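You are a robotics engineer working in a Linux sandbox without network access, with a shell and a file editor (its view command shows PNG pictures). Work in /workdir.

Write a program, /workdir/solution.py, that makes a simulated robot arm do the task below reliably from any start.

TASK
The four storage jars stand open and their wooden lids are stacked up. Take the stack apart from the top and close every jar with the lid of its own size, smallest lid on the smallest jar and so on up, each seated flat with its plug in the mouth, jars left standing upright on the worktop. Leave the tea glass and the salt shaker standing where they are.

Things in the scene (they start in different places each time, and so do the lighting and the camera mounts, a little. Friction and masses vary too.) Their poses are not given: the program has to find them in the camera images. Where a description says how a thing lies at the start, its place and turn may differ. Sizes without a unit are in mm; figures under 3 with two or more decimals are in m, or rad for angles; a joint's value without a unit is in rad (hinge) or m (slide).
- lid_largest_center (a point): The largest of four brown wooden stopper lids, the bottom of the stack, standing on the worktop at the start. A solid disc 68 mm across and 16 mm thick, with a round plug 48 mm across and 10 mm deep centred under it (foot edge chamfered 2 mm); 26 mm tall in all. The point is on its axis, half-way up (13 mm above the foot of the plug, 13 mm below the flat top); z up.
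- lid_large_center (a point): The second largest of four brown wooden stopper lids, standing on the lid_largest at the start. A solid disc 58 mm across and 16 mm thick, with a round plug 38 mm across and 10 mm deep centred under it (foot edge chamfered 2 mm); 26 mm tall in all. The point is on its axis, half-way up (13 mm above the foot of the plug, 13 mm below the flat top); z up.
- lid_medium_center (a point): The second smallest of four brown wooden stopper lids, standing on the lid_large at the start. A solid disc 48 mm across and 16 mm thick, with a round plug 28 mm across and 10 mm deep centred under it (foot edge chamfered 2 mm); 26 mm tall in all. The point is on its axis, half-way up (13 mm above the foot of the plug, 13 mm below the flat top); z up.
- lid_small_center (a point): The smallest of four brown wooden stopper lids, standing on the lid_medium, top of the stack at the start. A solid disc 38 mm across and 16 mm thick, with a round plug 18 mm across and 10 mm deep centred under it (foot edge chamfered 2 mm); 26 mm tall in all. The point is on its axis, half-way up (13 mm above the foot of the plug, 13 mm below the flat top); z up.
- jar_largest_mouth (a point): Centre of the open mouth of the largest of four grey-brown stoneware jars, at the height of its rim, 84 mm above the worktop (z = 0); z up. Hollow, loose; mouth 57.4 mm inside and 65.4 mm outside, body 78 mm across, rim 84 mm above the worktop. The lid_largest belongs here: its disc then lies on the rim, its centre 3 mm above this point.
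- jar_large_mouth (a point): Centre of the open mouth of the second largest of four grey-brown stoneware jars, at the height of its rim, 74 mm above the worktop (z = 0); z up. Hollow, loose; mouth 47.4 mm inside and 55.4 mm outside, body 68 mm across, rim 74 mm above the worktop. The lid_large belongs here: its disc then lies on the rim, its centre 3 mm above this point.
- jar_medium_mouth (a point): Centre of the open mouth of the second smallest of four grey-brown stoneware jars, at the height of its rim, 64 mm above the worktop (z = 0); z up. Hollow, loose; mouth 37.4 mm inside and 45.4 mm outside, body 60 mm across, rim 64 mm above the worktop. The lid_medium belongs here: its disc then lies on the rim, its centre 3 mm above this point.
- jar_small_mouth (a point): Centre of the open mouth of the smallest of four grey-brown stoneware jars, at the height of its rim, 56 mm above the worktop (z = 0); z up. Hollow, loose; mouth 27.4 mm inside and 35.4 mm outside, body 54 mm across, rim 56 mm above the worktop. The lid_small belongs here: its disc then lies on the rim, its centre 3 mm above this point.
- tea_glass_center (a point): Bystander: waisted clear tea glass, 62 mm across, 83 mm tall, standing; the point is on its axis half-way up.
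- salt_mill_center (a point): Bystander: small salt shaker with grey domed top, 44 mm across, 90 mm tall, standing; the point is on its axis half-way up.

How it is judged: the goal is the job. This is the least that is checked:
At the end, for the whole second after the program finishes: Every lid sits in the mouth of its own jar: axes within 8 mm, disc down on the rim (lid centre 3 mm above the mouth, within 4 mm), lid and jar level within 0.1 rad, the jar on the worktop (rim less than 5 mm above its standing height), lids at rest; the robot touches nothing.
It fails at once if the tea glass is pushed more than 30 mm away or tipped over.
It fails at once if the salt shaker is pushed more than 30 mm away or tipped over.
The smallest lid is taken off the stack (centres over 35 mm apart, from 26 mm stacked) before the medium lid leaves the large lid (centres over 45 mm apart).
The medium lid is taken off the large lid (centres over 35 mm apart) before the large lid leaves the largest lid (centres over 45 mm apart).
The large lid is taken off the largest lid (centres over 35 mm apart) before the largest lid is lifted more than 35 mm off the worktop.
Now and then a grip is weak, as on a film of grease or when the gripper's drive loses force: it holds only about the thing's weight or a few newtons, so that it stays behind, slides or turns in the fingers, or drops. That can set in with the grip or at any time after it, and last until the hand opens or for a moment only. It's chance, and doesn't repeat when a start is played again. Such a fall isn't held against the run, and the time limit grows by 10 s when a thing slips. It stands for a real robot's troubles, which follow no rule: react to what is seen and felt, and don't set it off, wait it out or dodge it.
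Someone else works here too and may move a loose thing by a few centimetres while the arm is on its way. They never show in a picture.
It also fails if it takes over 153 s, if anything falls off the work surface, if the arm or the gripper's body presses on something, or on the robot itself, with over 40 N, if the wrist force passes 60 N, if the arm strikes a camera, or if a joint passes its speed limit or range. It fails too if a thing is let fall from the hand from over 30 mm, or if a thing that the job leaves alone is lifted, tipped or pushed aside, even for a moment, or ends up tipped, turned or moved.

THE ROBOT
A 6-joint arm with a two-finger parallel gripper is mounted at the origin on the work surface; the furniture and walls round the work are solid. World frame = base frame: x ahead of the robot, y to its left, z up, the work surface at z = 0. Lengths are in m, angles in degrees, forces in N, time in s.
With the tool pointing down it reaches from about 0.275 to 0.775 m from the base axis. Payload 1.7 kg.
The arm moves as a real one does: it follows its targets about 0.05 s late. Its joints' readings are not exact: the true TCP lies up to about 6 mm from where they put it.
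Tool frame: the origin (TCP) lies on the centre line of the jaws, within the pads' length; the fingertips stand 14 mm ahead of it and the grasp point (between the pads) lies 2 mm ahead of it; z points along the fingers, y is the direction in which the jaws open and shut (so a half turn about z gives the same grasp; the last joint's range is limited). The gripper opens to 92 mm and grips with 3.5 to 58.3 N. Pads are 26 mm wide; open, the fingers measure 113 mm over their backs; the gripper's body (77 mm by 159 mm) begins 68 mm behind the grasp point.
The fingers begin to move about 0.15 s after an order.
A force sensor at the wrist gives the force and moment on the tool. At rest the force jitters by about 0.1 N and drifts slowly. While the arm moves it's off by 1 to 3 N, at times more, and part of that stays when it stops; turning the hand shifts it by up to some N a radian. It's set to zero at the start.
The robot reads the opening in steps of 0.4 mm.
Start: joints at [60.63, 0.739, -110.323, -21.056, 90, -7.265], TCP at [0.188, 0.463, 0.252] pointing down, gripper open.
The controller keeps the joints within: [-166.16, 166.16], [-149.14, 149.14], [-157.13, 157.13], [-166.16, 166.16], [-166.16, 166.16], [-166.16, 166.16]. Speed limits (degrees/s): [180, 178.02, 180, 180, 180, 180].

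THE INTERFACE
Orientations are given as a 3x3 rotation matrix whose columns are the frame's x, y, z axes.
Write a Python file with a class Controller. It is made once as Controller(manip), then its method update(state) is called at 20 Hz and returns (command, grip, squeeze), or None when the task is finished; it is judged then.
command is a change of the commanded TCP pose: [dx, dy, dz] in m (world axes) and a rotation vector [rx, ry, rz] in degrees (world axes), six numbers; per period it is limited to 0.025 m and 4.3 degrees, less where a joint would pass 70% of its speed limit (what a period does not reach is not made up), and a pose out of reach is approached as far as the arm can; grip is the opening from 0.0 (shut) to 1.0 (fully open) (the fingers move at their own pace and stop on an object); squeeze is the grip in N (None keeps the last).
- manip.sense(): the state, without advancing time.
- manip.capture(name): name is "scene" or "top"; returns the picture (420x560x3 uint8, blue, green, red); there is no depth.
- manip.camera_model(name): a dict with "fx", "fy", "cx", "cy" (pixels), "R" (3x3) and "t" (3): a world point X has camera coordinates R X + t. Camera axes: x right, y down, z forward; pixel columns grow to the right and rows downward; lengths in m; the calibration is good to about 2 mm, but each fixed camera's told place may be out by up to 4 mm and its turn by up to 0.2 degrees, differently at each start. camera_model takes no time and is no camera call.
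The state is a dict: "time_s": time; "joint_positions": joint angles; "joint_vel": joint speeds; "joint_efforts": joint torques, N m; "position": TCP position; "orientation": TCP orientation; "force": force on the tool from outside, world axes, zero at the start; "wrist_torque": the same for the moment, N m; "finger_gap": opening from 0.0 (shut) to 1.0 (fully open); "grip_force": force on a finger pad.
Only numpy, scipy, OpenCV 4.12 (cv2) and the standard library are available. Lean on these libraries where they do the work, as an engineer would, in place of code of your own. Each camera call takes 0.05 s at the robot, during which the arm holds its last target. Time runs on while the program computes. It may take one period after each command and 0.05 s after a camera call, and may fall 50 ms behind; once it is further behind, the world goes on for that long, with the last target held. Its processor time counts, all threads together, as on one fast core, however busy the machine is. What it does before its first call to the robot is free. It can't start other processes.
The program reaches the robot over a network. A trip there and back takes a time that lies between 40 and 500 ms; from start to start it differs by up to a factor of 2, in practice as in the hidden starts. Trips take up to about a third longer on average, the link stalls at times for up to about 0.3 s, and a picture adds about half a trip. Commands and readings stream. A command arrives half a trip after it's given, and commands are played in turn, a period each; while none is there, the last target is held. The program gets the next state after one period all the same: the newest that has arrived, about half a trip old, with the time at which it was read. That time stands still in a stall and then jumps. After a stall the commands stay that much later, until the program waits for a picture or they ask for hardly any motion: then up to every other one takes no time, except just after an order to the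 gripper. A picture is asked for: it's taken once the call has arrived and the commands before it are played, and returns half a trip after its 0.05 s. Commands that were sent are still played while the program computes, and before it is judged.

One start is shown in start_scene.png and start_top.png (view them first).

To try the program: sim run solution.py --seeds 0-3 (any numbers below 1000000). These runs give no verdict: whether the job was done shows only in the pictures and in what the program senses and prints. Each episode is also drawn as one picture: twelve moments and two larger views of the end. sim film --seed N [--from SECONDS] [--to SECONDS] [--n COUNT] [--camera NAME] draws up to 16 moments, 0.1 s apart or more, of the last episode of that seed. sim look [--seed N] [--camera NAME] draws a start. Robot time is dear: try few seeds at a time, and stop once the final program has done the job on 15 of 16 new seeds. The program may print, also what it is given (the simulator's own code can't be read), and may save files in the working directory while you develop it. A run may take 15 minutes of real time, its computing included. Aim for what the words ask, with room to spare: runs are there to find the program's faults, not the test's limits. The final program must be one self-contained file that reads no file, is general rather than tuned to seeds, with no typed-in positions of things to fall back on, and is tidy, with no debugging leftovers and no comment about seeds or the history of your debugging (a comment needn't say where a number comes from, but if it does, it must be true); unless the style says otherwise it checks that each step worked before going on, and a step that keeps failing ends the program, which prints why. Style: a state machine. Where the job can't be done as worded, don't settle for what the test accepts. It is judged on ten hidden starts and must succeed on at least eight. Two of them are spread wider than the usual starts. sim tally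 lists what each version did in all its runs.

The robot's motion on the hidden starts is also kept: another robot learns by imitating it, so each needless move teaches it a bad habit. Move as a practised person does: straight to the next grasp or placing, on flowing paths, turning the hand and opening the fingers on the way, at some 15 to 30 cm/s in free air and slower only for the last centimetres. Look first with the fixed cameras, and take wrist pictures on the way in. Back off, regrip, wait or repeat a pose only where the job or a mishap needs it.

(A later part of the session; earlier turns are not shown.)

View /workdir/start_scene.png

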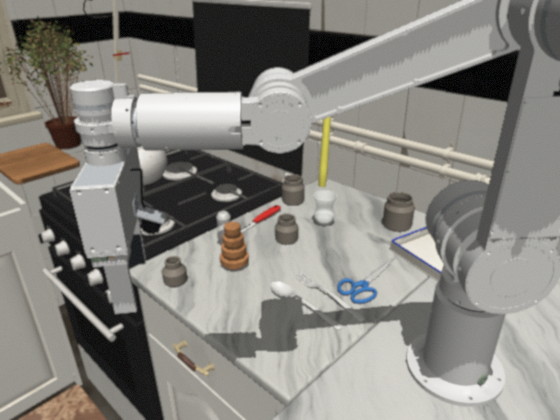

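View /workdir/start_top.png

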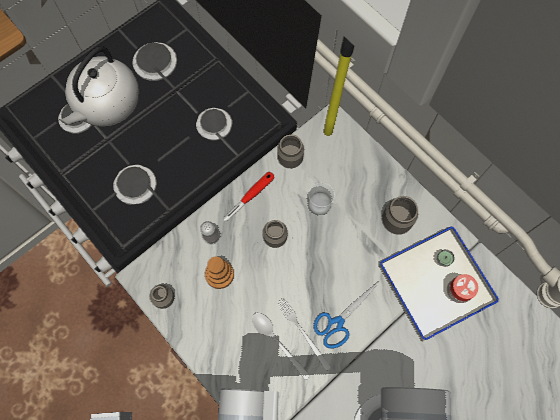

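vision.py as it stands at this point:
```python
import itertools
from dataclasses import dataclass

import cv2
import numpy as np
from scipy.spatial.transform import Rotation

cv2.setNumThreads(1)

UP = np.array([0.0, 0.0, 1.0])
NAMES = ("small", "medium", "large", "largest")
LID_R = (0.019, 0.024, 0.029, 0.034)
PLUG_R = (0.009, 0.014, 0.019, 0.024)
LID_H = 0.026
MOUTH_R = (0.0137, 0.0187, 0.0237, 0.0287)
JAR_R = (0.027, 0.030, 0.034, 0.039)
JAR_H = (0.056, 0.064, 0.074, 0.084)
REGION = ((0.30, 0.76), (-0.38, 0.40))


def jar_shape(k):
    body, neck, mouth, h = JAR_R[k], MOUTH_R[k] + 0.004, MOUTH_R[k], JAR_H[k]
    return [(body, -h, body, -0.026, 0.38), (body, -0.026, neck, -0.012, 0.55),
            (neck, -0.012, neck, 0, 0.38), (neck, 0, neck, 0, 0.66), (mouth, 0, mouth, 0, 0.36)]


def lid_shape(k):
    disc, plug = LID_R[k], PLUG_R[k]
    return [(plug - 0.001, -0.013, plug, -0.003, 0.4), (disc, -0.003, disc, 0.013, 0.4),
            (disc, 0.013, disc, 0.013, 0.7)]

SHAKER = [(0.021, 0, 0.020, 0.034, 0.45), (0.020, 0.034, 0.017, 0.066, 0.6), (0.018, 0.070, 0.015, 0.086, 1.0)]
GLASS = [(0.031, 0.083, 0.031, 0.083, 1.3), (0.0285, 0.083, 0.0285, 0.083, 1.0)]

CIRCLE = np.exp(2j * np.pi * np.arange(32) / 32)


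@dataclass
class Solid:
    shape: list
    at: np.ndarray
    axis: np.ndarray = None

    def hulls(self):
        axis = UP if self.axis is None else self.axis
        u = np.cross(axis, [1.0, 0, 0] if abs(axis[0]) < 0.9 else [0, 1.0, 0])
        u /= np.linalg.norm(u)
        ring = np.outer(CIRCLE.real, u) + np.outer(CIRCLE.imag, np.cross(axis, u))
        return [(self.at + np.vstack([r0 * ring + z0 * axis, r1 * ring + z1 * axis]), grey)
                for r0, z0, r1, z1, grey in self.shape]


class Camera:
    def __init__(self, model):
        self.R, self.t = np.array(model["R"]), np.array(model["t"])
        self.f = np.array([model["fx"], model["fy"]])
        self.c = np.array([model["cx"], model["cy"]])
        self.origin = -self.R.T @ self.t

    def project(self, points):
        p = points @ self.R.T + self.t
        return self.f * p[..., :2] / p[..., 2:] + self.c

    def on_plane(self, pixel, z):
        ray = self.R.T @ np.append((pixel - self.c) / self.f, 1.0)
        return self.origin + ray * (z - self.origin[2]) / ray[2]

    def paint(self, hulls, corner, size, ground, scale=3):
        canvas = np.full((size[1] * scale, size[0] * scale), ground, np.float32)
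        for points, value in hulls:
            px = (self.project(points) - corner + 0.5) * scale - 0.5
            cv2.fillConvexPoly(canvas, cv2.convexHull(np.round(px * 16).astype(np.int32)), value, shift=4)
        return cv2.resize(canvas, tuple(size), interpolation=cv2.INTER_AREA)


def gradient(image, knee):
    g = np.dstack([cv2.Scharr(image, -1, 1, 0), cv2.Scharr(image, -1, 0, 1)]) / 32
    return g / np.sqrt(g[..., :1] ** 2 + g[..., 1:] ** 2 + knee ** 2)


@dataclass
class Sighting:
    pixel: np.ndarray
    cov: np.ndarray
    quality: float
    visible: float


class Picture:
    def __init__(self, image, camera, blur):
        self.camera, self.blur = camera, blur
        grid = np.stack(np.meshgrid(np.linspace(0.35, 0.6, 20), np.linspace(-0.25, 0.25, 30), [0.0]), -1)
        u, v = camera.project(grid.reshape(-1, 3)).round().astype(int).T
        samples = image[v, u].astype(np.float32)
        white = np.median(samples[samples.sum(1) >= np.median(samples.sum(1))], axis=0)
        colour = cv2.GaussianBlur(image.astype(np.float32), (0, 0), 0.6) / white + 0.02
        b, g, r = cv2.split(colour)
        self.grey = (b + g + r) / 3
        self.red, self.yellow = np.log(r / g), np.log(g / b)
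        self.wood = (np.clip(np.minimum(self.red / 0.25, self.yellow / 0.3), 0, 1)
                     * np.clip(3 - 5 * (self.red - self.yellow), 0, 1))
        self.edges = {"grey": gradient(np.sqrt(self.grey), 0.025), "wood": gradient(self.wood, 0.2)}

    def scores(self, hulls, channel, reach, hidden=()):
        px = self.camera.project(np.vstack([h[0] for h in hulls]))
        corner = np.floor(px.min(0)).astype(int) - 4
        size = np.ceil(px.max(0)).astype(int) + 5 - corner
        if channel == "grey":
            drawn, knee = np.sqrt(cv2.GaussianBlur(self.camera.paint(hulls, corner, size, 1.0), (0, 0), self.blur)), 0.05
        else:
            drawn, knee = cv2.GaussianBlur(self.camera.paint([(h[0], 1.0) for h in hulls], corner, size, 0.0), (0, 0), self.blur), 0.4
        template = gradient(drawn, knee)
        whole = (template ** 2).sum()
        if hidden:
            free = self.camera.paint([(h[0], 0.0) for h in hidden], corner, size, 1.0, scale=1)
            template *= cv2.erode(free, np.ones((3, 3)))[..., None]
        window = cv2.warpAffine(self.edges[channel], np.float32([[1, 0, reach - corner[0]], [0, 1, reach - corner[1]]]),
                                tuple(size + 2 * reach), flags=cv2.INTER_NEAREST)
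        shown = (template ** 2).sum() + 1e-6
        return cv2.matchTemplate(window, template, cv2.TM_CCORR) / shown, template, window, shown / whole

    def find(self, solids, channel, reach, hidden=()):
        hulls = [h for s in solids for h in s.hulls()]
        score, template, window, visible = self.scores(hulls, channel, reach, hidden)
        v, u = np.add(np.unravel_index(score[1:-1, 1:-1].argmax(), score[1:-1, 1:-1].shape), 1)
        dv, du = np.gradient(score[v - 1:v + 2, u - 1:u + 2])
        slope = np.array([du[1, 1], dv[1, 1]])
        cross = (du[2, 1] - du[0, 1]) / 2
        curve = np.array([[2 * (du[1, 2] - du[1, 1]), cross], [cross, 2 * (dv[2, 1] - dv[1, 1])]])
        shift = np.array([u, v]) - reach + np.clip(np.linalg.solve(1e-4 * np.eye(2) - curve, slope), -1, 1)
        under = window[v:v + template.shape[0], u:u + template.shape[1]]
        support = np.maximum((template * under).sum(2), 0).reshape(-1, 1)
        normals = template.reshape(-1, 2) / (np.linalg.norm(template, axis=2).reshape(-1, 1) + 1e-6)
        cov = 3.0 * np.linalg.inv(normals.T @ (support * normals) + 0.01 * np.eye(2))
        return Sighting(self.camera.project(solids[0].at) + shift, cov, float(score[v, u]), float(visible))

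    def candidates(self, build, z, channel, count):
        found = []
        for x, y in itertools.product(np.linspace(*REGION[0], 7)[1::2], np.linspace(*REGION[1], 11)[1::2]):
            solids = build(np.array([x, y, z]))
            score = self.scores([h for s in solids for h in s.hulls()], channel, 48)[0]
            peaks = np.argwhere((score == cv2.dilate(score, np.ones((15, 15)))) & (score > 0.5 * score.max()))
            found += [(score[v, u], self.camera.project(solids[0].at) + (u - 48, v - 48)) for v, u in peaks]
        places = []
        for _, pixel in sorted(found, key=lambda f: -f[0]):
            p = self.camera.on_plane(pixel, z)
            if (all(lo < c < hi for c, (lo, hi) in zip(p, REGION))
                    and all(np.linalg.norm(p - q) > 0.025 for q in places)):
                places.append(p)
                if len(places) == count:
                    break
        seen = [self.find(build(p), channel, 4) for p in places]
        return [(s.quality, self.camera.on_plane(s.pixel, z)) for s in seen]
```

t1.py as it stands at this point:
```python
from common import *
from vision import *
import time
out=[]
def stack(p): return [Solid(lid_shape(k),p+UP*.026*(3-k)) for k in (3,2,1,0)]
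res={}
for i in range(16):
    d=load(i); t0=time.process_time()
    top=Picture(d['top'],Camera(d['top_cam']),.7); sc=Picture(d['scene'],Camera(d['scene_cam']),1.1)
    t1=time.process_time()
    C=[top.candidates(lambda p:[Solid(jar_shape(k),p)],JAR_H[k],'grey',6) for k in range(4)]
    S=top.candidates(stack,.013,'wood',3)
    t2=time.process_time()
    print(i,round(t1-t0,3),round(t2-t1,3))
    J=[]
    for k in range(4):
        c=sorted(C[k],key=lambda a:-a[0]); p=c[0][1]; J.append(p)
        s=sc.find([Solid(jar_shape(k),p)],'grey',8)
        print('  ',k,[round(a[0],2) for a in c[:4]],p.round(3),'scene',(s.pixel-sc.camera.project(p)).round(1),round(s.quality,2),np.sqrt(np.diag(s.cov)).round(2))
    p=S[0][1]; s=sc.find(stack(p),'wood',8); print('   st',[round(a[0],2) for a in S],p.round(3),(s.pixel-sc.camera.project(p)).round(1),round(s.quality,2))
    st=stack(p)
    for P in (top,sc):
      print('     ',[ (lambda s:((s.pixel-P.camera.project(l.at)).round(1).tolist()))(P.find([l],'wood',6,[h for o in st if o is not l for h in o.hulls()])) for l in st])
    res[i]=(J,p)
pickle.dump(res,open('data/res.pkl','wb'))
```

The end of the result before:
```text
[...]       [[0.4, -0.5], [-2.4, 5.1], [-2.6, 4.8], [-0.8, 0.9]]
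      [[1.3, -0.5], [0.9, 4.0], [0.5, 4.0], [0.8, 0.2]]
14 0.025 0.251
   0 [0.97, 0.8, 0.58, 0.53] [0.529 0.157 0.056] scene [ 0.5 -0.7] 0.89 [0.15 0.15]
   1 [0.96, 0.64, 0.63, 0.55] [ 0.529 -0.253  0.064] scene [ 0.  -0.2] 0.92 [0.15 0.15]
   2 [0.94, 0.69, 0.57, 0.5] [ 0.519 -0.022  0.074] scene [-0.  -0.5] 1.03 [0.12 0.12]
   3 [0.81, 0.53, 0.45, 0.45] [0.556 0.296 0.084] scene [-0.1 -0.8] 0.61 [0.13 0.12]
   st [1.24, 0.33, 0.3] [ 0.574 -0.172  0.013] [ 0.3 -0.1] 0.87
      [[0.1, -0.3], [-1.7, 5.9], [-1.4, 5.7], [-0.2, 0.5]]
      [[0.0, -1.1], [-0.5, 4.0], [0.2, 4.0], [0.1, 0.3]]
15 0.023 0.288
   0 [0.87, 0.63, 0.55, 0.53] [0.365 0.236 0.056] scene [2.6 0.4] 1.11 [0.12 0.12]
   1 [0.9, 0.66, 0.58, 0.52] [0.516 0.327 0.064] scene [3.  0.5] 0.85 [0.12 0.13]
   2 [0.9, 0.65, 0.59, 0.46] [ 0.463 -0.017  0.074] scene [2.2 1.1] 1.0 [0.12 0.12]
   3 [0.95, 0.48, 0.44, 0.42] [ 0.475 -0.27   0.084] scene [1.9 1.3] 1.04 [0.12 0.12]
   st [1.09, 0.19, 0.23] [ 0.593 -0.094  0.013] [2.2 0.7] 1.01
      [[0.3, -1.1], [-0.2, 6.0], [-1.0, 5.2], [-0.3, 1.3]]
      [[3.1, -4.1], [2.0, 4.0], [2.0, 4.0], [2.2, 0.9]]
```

```bash
cd /workdir; python3 - <<'E'
s=open('vision.py').read()
a=s.index("        self.red, self.yellow"); b=s.index("    def find(")
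s=s[:a]+'''        self.red, self.yellow = np.log(r / g), np.log(g / b)
        hue = (r - g) / np.maximum(r - b, 0.05)
        self.wood = np.maximum(r - b - 0.03, 0) * np.clip((0.22 - abs(hue - 0.55)) / 0.07, 0, 1) * 1.4
        self.edges = {"grey": with_lines(gradient(np.sqrt(self.grey), 0.025)),
                      "wood": with_lines(gradient(self.wood, 0.07))}

    def scores(self, hulls, channel, reach, hidden=()):
        px = self.camera.project(np.vstack([h[0] for h in hulls]))
        corner = np.floor(px.min(0)).astype(int) - 4
        size = np.ceil(px.max(0)).astype(int) + 5 - corner

        def drawn(parts, ground):
            return cv2.GaussianBlur(self.camera.paint(parts, corner, size, ground), (0, 0), self.blur)

        if channel == "wood":
            edges = gradient(drawn(hulls, 0.0), 0.14)
            either = 0.0
        else:
            edges = gradient(np.sqrt(drawn(hulls, 1.0)), 0.05)
            either = 0.75 * np.clip(8 - 8 * drawn([(h[0], 1.0) for h in hulls], 0.0), 0, 1)[..., None]
        template = with_lines(edges)
        template[..., :2] *= 1 - either
        template[..., 2:] *= either
        weight = (edges ** 2).sum(2)
        whole = weight.sum()
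        if hidden:
            free = self.camera.paint([(h[0], 0.0) for h in hidden], corner, size, 1.0, scale=1)
            free = cv2.erode(free, np.ones((3, 3)))
            template *= free[..., None]
            weight *= free
        window = cv2.warpAffine(self.edges[channel], np.float32([[1, 0, reach - corner[0]], [0, 1, reach - corner[1]]]),
                                tuple(size + 2 * reach), flags=cv2.INTER_NEAREST)
        shown = weight.sum() + 1e-6
        return cv2.matchTemplate(window, template, cv2.TM_CCORR) / shown, template, window, shown / whole, edges

'''+s[b:]
s=s.replace("score, template, window, visible =","score, template, window, visible, edges =").replace("normals = template.reshape(-1, 2) / (np.linalg.norm(template, axis=2)","normals = edges.reshape(-1, 2) / (np.linalg.norm(edges, axis=2)")
s=s.replace('''@dataclass
class Sighting''','''def with_lines(g):
    x, y = cv2.split(g)
    length = cv2.magnitude(x, y) + 1e-6
    return cv2.merge([x, y, (x * x - y * y) / length, 2 * x * y / length])


@dataclass
class Sighting''')
open('vision.py','w').write(s)
s=open('t1.py').read()
s=s.replace("'wood',6,[h for o in st if o is not l for h in o.hulls()]","'wood',3,[h for o in st if o.at[2]>l.at[2] for h in o.hulls()]")
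s=s.replace("    res[i]=","""    for nm,sh in (('shaker',SHAKER),('glass',GLASS)):
        c=top.candidates(lambda p:[Solid(sh,p)],0,'grey',12)
        c=[(q,sc.find([Solid(sh,x)],'grey',5).quality,x) for q,x in c if min(np.linalg.norm((x-o)[:2]) for o in J+[p])>.06]
        print('   ',nm,[(round(q,2),round(r,2),x[:2].round(2).tolist()) for q,r,x in c[:4]])
    res[i]=""")
open('t1.py','w').write(s)
E
python3 t1.py
```

```text
0 0.054 0.469
   0 [1.03, 0.74, 0.63, 0.6] [ 0.683 -0.103  0.056] scene [2.1 1.6] 0.78 [0.18 0.17]
   1 [0.94, 0.7, 0.7, 0.63] [ 0.535 -0.224  0.064] scene [2.1 1.6] 1.0 [0.14 0.15]
   2 [0.92, 0.6, 0.59, 0.51] [0.511 0.181 0.074] scene [2.5 1.5] 1.02 [0.12 0.12]
   3 [0.88, 0.49, 0.4, 0.38] [0.43  0.301 0.084] scene [2.6 1.5] 1.04 [0.1 0.1]
   st [1.09, 0.13, 0.14] [0.424 0.041 0.013] [2.2 2.5] 0.93
      [[0.5, -0.7], [-1.5, 1.0], [1.9, 2.2], [-2.0, -0.6]]
      [[2.7, 1.7], [2.5, 1.3], [1.8, 1.9], [1.1, 1.8]]
    shaker [(0.76, 0.73, [0.5, -0.07]), (0.45, 0.12, [0.65, 0.02]), (0.44, 0.51, [0.62, 0.38]), (0.41, 0.36, [0.54, 0.07])]
    glass [(0.79, 0.86, [0.55, 0.07]), (0.73, 0.25, [0.68, 0.26]), (0.63, 1.07, [0.75, 0.01]), (0.63, 0.33, [0.73, 0.06])]
1 0.049 0.46
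   0 [1.09, 0.76, 0.59, 0.52] [ 0.504 -0.136  0.056] scene [0.1 0.2] 1.1 [0.14 0.14]
   1 [1.06, 0.63, 0.59, 0.58] [ 0.55  -0.054  0.064] scene [0.1 0.3] 1.09 [0.13 0.13]
   2 [0.88, 0.65, 0.59, 0.55] [0.456 0.296 0.074] scene [ 1.3 -0.3] 1.01 [0.11 0.11]
   3 [0.93, 0.5, 0.42, 0.38] [ 0.463 -0.232  0.084] scene [-0.3  0.6] 0.95 [0.12 0.12]
   st [1.08, 0.13, 0.1] [0.522 0.193 0.013] [1.1 0. ] 0.81
      [[0.1, 0.1], [2.6, 1.0], [1.0, -3.0], [-0.6, -1.3]]
      [[1.3, -0.8], [0.7, -1.3], [1.3, -0.3], [0.6, -0.4]]
    shaker [(0.85, 0.62, [0.46, 0.14]), (0.52, 0.34, [0.49, 0.06]), (0.42, 0.71, [0.62, 0.39]), (0.47, 0.23, [0.64, 0.03])]
    glass [(0.8, 0.93, [0.51, 0.05]), (0.7, 0.18, [0.67, 0.27]), (0.66, 0.9, [0.74, 0.01]), (0.65, 0.81, [0.47, 0.07])]
2 0.04 0.463
   0 [1.0, 0.72, 0.62, 0.57] [ 0.493 -0.015  0.056] scene [-0.   2.7] 0.79 [0.17 0.15]
   1 [0.98, 0.7, 0.66, 0.62] [0.554 0.319 0.064] scene [-0.1  2.7] 0.74 [0.15 0.13]
   2 [0.99, 0.72, 0.64, 0.47] [0.533 0.203 0.074] scene [0.  2.7] 0.86 [0.13 0.13]
   3 [1.02, 0.44, 0.4, 0.37] [ 0.637 -0.132  0.084] scene [-0.3  2.4] 0.6 [0.15 0.15]
   st [1.14, 0.19, 0.15] [ 0.527 -0.166  0.013] [-0.5  3.5] 0.99
      [[0.2, -0.3], [-3.0, 1.0], [-0.0, -2.1], [-1.2, 0.5]]
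      [[-0.0, 2.8], [-0.9, -2.9], [0.2, -2.3], [-1.0, 3.0]]
    shaker [(0.74, 0.39, [0.56, -0.07]), (0.51, 0.37, [0.47, 0.11]), (0.57, 0.15, [0.33, 0.14]), (0.52, 0.2, [0.55, -0.1])]
    glass [(0.69, 0.22, [0.68, 0.26]), (0.67, 0.75, [0.48, 0.12]), (0.71, 0.67, [0.75, 0.01]), (0.61, 0.5, [0.73, 0.06])]
3 0.031 0.42
   0 [0.89, 0.7, 0.67, 0.65] [0.468 0.192 0.056] scene [-1.8 -0. ] 1.09 [0.13 0.13]
   1 [0.88, 0.77, 0.64, 0.58] [0.541 0.114 0.064] scene [-1.6 -0.1] 1.0 [0.13 0.13]
   2 [0.89, 0.74, 0.58, 0.46] [ 0.444 -0.19   0.074] scene [-1.5 -0.3] 1.13 [0.12 0.12]
   3 [0.89, 0.49, 0.36, 0.34] [0.549 0.272 0.084] scene [-1.9 -0.2] 0.88 [0.12 0.11]
   st [1.17, 0.19, 0.13] [ 0.621 -0.248  0.013] [-1.2  0. ] 1.0
      [[0.3, -0.3], [0.1, -1.8], [0.5, -2.7], [0.3, -1.2]]
      [[-1.2, -0.4], [-0.9, 1.0], [-2.0, 3.0], [-1.1, -0.2]]
    shaker [(0.84, 0.91, [0.5, -0.1]), (0.53, 0.44, [0.41, 0.06]), (0.44, 0.49, [0.62, 0.38]), (0.42, 0.01, [0.64, 0.02])]
    glass [(0.82, 0.88, [0.42, 0.06]), (0.69, 0.34, [0.67, 0.26]), (0.68, 1.04, [0.74, 0.0]), (0.61, 0.35, [0.73, 0.06])]
4 0.035 0.481
   0 [0.99, 0.71, 0.66, 0.58] [ 0.414 -0.081  0.056] scene [-1.5 -1.1] 1.09 [0.14 0.14]
   1 [0.98, 0.74, 0.67, 0.61] [0.584 0.243 0.064] scene [-1.5 -0.6] 0.49 [0.18 0.16]
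   2 [0.97, 0.68, 0.66, 0.54] [0.482 0.302 0.074] scene [-1.  -0.7] 0.98 [0.11 0.11]
   3 [1.04, 0.45, 0.4, 0.36] [ 0.583 -0.221  0.084] scene [-1.7 -1. ] 0.99 [0.13 0.12]
   st [1.12, 0.14, 0.12] [0.469 0.182 0.013] [-1.1 -0.1] 1.05
      [[-0.1, -0.2], [2.1, 1.0], [-1.0, -1.3], [-1.2, -1.0]]
      [[-1.2, -0.7], [-0.8, -0.6], [-1.3, -1.2], [-1.6, -0.9]]
    shaker [(0.83, 0.39, [0.54, 0.11]), (0.45, 0.34, [0.51, -0.07]), (0.44, 0.71, [0.61, 0.38]), (0.44, 0.06, [0.64, 0.02])]
    glass [(0.71, 0.9, [0.75, 0.29]), (0.75, 0.62, [0.5, -0.06]), (0.67, 0.28, [0.67, 0.26]), (0.62, 0.89, [0.74, 0.01])]
5 0.04 0.515
   0 [0.82, 0.76, 0.72, 0.58] [0.429 0.276 0.056] scene [-1.6 -0.8] 1.16 [0.12 0.12]
   1 [1.02, 0.78, 0.73, 0.65] [ 0.474 -0.122  0.064] scene [-1.6 -0.9] 1.13 [0.13 0.13]
   2 [1.07, 0.65, 0.61, 0.56] [ 0.635 -0.143  0.074] scene [-1.3 -0.9] 0.65 [0.17 0.15]
   3 [0.97, 0.57, 0.4, 0.36] [ 0.556 -0.024  0.084] scene [-2.1 -0.7] 0.77 [0.14 0.12]
   st [1.0, 0.14, 0.12] [0.56  0.228 0.013] [-1.6 -0.1] 1.04
      [[-0.7, -0.8], [3.0, 1.0], [1.0, -3.0], [0.5, -0.8]]
      [[-2.3, -0.7], [-1.1, 1.0], [-1.1, 1.0], [-1.1, -0.2]]
    shaker [(0.91, 0.97, [0.49, 0.12]), (0.43, 0.63, [0.62, 0.38]), (0.4, 0.4, [0.45, -0.03]), (0.43, 0.12, [0.64, 0.02])]
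    glass [(0.69, 0.4, [0.67, 0.26]), (0.65, 0.81, [0.48, 0.13]), (0.69, 1.16, [0.46, -0.04]), (0.68, 0.96, [0.74, 0.01])]
6 0.036 0.511
   0 [1.09, 0.64, 0.63, 0.56] [0.507 0.27  0.056] scene [-1.1 -0.5] 1.16 [0.13 0.13]
   1 [0.94, 0.71, 0.64, 0.61] [0.419 0.202 0.064] scene [-1.2 -0.4] 0.98 [0.12 0.12]
   2 [1.04, 0.63, 0.57, 0.46] [ 0.629 -0.158  0.074] scene [-1.   0.1] 0.93 [0.14 0.14]
   3 [0.87, 0.57, 0.41, 0.37] [0.484 0.125 0.084] scene [-1.  -0.3] 0.84 [0.11 0.12]
   st [1.04, 0.17, 0.14] [ 0.433 -0.1    0.013] [-1.3 -0.1] 0.9
      [[-0.2, -0.7], [-3.0, 1.0], [-1.0, -3.0], [0.9, -1.0]]
      [[-1.7, -1.0], [-1.5, 1.0], [-0.8, 0.4], [-0.8, -0.3]]
    shaker [(0.86, 0.85, [0.43, 0.05]), (0.43, 0.22, [0.53, -0.06]), (0.4, 0.71, [0.62, 0.38]), (0.4, -0.01, [0.65, 0.02])]
    glass [(0.67, 0.33, [0.68, 0.26]), (0.59, 0.86, [0.75, 0.0]), (0.62, 0.26, [0.71, 0.35]), (0.6, 0.85, [0.42, 0.06])]
7 0.038 0.469
   0 [1.04, 0.66, 0.63, 0.62] [0.548 0.106 0.056] scene [1.1 1.8] 1.04 [0.14 0.14]
   1 [0.93, 0.69, 0.66, 0.62] [0.445 0.275 0.064] scene [1.1 1.9] 1.07 [0.12 0.11]
   2 [0.95, 0.68, 0.62, 0.47] [0.5   0.196 0.074] scene [1.4 1.7] 0.98 [0.12 0.11]
   3 [1.03, 0.47, 0.39, 0.39] [ 0.414 -0.225  0.084] scene [1.1 1.8] 0.99 [0.11 0.12]
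   st [1.15, 0.17, 0.13] [ 0.519 -0.076  0.013] [1.3 2.3] 0.95
      [[0.2, -0.5], [-0.1, -1.2], [-0.4, -1.8], [0.3, -1.5]]
      [[1.4, 2.0], [1.1, 2.1], [1.8, -1.0], [1.3, 1.6]]
    shaker [(0.89, 0.43, [0.58, -0.15]), (0.46, 0.19, [0.59, 0.21]), (0.42, 0.45, [0.62, 0.39]), (0.43, -0.0, [0.65, 0.03])]
    glass [(0.65, 2.06, [0.58, 0.22]), (0.68, 0.32, [0.68, 0.26]), (0.6, 0.91, [0.55, -0.13]), (0.65, 1.35, [0.75, 0.01])]
8 0.035 0.449
   0 [0.96, 0.69, 0.66, 0.65] [0.494 0.283 0.056] scene [-1.2 -1.5] 1.1 [0.13 0.13]
   1 [0.94, 0.74, 0.68, 0.61] [0.468 0.141 0.064] scene [-1.2 -1.4] 1.09 [0.12 0.13]
   2 [0.95, 0.67, 0.58, 0.53] [ 0.426 -0.187  0.074] scene [-1.4 -1.4] 1.08 [0.12 0.12]
   3 [0.94, 0.44, 0.44, 0.38] [0.448 0.029 0.084] scene [-1.4 -1.5] 1.01 [0.11 0.11]
   st [1.18, 0.11, 0.1] [ 0.527 -0.15   0.013] [-1.3 -0.8] 1.01
      [[-0.3, -0.1], [0.2, -1.9], [0.9, -1.8], [0.7, -1.9]]
      [[-1.6, -1.3], [-1.9, 3.0], [-1.9, 3.0], [-0.8, -1.8]]
    shaker [(0.84, 0.76, [0.55, 0.21]), (0.49, 0.27, [0.53, -0.05]), (0.45, 0.14, [0.33, 0.14]), (0.44, 0.72, [0.62, 0.38])]
    glass [(0.7, 0.47, [0.53, 0.21]), (0.6, 0.45, [0.52, -0.05]), (0.67, 0.25, [0.67, 0.26]), (0.64, 0.89, [0.74, 0.0])]
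9 0.034 0.442
   0 [1.07, 0.7, 0.64, 0.64] [0.429 0.293 0.056] scene [1.4 2.1] 1.11 [0.13 0.12]
   1 [1.04, 0.78, 0.65, 0.62] [0.513 0.321 0.064] scene [0.9 2. ] 1.0 [0.12 0.12]
   2 [1.09, 0.73, 0.7, 0.54] [ 0.652 -0.129  0.074] scene [0.6 2. ] 0.67 [0.15 0.17]
   3 [1.01, 0.58, 0.56, 0.33] [ 0.411 -0.295  0.084] scene [1.7 1.6] 0.86 [0.13 0.12]
   st [1.06, 0.14, 0.16] [ 0.539 -0.04   0.013] [1.3 1.4] 0.93
      [[-0.2, 0.1], [0.3, -1.7], [0.2, -2.0], [-0.1, -0.9]]
      [[1.1, 1.3], [1.4, -1.0], [1.9, 2.7], [1.6, 1.2]]
    shaker [(0.88, 0.95, [0.51, 0.16]), (0.55, 0.37, [0.47, -0.11]), (0.48, 0.13, [0.65, 0.02]), (0.46, 0.18, [0.66, -0.02])]
    glass [(0.7, 0.33, [0.68, 0.26]), (0.68, 1.04, [0.75, 0.01]), (0.64, 0.5, [0.46, -0.1]), (0.63, -0.04, [0.72, 0.35])]
10 0.035 0.473
   0 [0.86, 0.73, 0.54, 0.51] [0.465 0.104 0.056] scene [ 0.1 -0.3] 0.93 [0.14 0.15]
   1 [1.0, 0.66, 0.59, 0.55] [ 0.398 -0.269  0.064] scene [ 0.2 -0. ] 0.94 [0.14 0.14]
   2 [0.82, 0.65, 0.59, 0.53] [0.43  0.264 0.074] scene [ 0.1 -0.5] 0.97 [0.11 0.11]
   3 [0.8, 0.44, 0.38, 0.37] [0.603 0.187 0.084] scene [-0.2 -0.6] 0.63 [0.15 0.13]
   st [1.08, 0.17, 0.14] [ 0.572 -0.18   0.013] [ 0.5 -0. ] 0.78
      [[-0.3, -0.1], [0.4, -1.6], [0.7, -2.5], [0.7, -1.3]]
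      [[-0.2, -0.5], [0.8, -1.2], [1.5, 2.3], [0.4, -0.6]]
    shaker [(0.63, 0.56, [0.5, -0.11]), (0.39, 0.68, [0.62, 0.39]), (0.41, 0.16, [0.33, 0.15]), (0.4, 0.13, [0.64, 0.03])]
    glass [(0.69, 0.31, [0.67, 0.26]), (0.66, 0.75, [0.74, 0.01]), (0.72, 1.2, [0.77, 0.27]), (0.62, 0.82, [0.55, 0.01])]
11 0.036 0.489
   0 [0.98, 0.72, 0.68, 0.49] [0.48  0.261 0.056] scene [-0.3  0.1] 0.71 [0.17 0.15]
   1 [0.93, 0.67, 0.54, 0.54] [0.435 0.165 0.064] scene [-0.3  0.2] 0.81 [0.15 0.13]
   2 [0.89, 0.7, 0.51, 0.44] [0.584 0.274 0.074] scene [-0.9  0.3] 0.53 [0.17 0.14]
   3 [1.01, 0.38, 0.37, 0.36] [ 0.54  -0.097  0.084] scene [-0.8  0.3] 0.93 [0.12 0.13]
   st [1.1, 0.16, 0.14] [ 0.493 -0.294  0.013] [-1.1  0.9] 0.93
      [[0.3, -0.2], [-3.0, 1.0], [0.8, -2.1], [-0.3, -0.3]]
      [[-0.7, -0.2], [-1.0, 1.0], [-1.0, 1.0], [-1.6, 0.8]]
    shaker [(0.66, 0.37, [0.46, -0.15]), (0.46, 0.19, [0.51, 0.18]), (0.44, 0.2, [0.64, 0.02]), (0.42, 0.18, [0.31, 0.14])]
    glass [(0.68, 0.88, [0.74, 0.01]), (0.69, 0.4, [0.67, 0.26]), (0.68, 1.25, [0.53, 0.19]), (0.59, 0.44, [0.72, 0.06])]
12 0.031 0.452
   0 [1.08, 0.64, 0.58, 0.57] [ 0.529 -0.287  0.056] scene [ 0.6 -0.8] 0.78 [0.18 0.17]
   1 [0.94, 0.75, 0.73, 0.65] [0.528 0.349 0.064] scene [ 1.5 -0.2] 0.99 [0.13 0.12]
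   2 [0.85, 0.61, 0.6, 0.51] [0.449 0.28  0.074] scene [ 1.5 -0.3] 1.16 [0.11 0.1 ]
   3 [0.99, 0.43, 0.38, 0.36] [ 0.504 -0.158  0.084] scene [ 0.9 -0.6] 1.13 [0.11 0.11]
   st [1.11, 0.13, 0.12] [0.546 0.178 0.013] [ 1.4 -0.3] 1.01
      [[-0.3, -0.6], [3.0, 1.0], [3.0, 2.4], [0.5, -1.4]]
      [[0.8, -0.7], [2.3, 1.2], [1.0, 1.0], [2.0, -0.5]]
    shaker [(0.84, 0.91, [0.49, -0.06]), (0.51, 0.33, [0.45, 0.15]), (0.42, 0.58, [0.62, 0.39]), (0.44, 0.18, [0.64, 0.03])]
    glass [(0.69, 0.24, [0.67, 0.26]), (0.68, 1.04, [0.74, 0.01]), (0.64, 0.73, [0.46, 0.14]), (0.6, 0.51, [0.73, 0.06])]
13 0.036 0.441
   0 [0.96, 0.63, 0.57, 0.55] [0.491 0.304 0.056] scene [0.7 0.5] 1.14 [0.13 0.12]
   1 [0.8, 0.69, 0.67, 0.54] [0.362 0.298 0.064] scene [1.4 0.7] 1.13 [0.11 0.11]
   2 [1.03, 0.65, 0.55, 0.5] [ 0.585 -0.198  0.074] scene [1. 0.] 0.78 [0.14 0.15]
   3 [0.93, 0.52, 0.41, 0.37] [ 0.479 -0.087  0.084] scene [1.  0.3] 1.01 [0.11 0.11]
   st [1.11, 0.14, 0.12] [ 0.476 -0.246  0.013] [1.2 0.6] 0.98
      [[0.4, 0.1], [0.2, -1.5], [0.6, -2.4], [0.8, -1.5]]
      [[1.5, 0.4], [1.2, 1.4], [1.3, 1.0], [1.2, -0.1]]
    shaker [(0.92, 0.87, [0.5, 0.2]), (0.44, 0.35, [0.47, 0.07]), (0.4, 0.2, [0.66, -0.02]), (0.41, 0.13, [0.65, 0.02])]
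    glass [(0.8, 0.55, [0.48, 0.07]), (0.63, 0.3, [0.68, 0.26]), (0.59, 0.96, [0.75, 0.0]), (0.56, 0.82, [0.48, 0.19])]
14 0.032 0.459
   0 [0.94, 0.75, 0.65, 0.58] [0.529 0.157 0.056] scene [ 0.6 -0.7] 0.79 [0.16 0.16]
   1 [0.91, 0.65, 0.65, 0.61] [ 0.529 -0.253  0.064] scene [ 0.2 -0.3] 0.82 [0.16 0.15]
   2 [0.93, 0.7, 0.58, 0.51] [ 0.519 -0.022  0.074] scene [-0.1 -0.5] 0.99 [0.13 0.12]
   3 [0.88, 0.52, 0.49, 0.41] [0.556 0.296 0.084] scene [ 0.5 -1. ] 0.71 [0.13 0.11]
   st [1.08, 0.15, 0.14] [ 0.574 -0.171  0.013] [0.5 0.2] 0.68
      [[-0.1, -0.1], [0.2, -1.5], [0.6, -2.3], [0.8, -0.9]]
      [[0.2, -0.9], [0.7, -0.4], [0.9, 0.4], [0.2, -0.2]]
    shaker [(0.71, 0.49, [0.49, -0.11]), (0.44, 0.68, [0.62, 0.39]), (0.43, 0.18, [0.33, 0.15]), (0.36, 0.12, [0.7, -0.23])]
    glass [(0.87, 0.54, [0.45, 0.2]), (0.74, 0.25, [0.67, 0.27]), (0.71, 0.9, [0.74, 0.01]), (0.61, 0.94, [0.48, -0.09])]
15 0.03 0.456
   0 [0.85, 0.65, 0.63, 0.6] [0.365 0.236 0.056] scene [2.6 0.4] 1.08 [0.13 0.12]
   1 [0.88, 0.68, 0.59, 0.57] [0.516 0.328 0.064] scene [3.  0.1] 1.02 [0.12 0.12]
   2 [0.86, 0.68, 0.59, 0.48] [ 0.463 -0.017  0.074] scene [2.2 0.9] 0.97 [0.12 0.12]
   3 [0.91, 0.47, 0.45, 0.4] [ 0.475 -0.27   0.084] scene [1.9 1.2] 0.96 [0.13 0.12]
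   st [1.09, 0.1, 0.09] [ 0.592 -0.093  0.013] [2.4 1. ] 0.91
      [[0.3, -0.4], [0.1, -1.7], [-0.2, -1.9], [0.5, -1.5]]
      [[2.8, 0.4], [3.0, 3.0], [3.0, 3.0], [2.3, 1.0]]
    shaker [(0.82, 0.91, [0.49, -0.11]), (0.41, 0.38, [0.45, 0.16]), (0.37, 0.68, [0.62, 0.39]), (0.4, 0.14, [0.33, 0.15])]
    glass [(0.64, 0.47, [0.67, 0.26]), (0.6, 1.37, [0.74, 0.01]), (0.61, 0.23, [0.44, 0.18]), (0.56, 0.13, [0.71, 0.35])]
```

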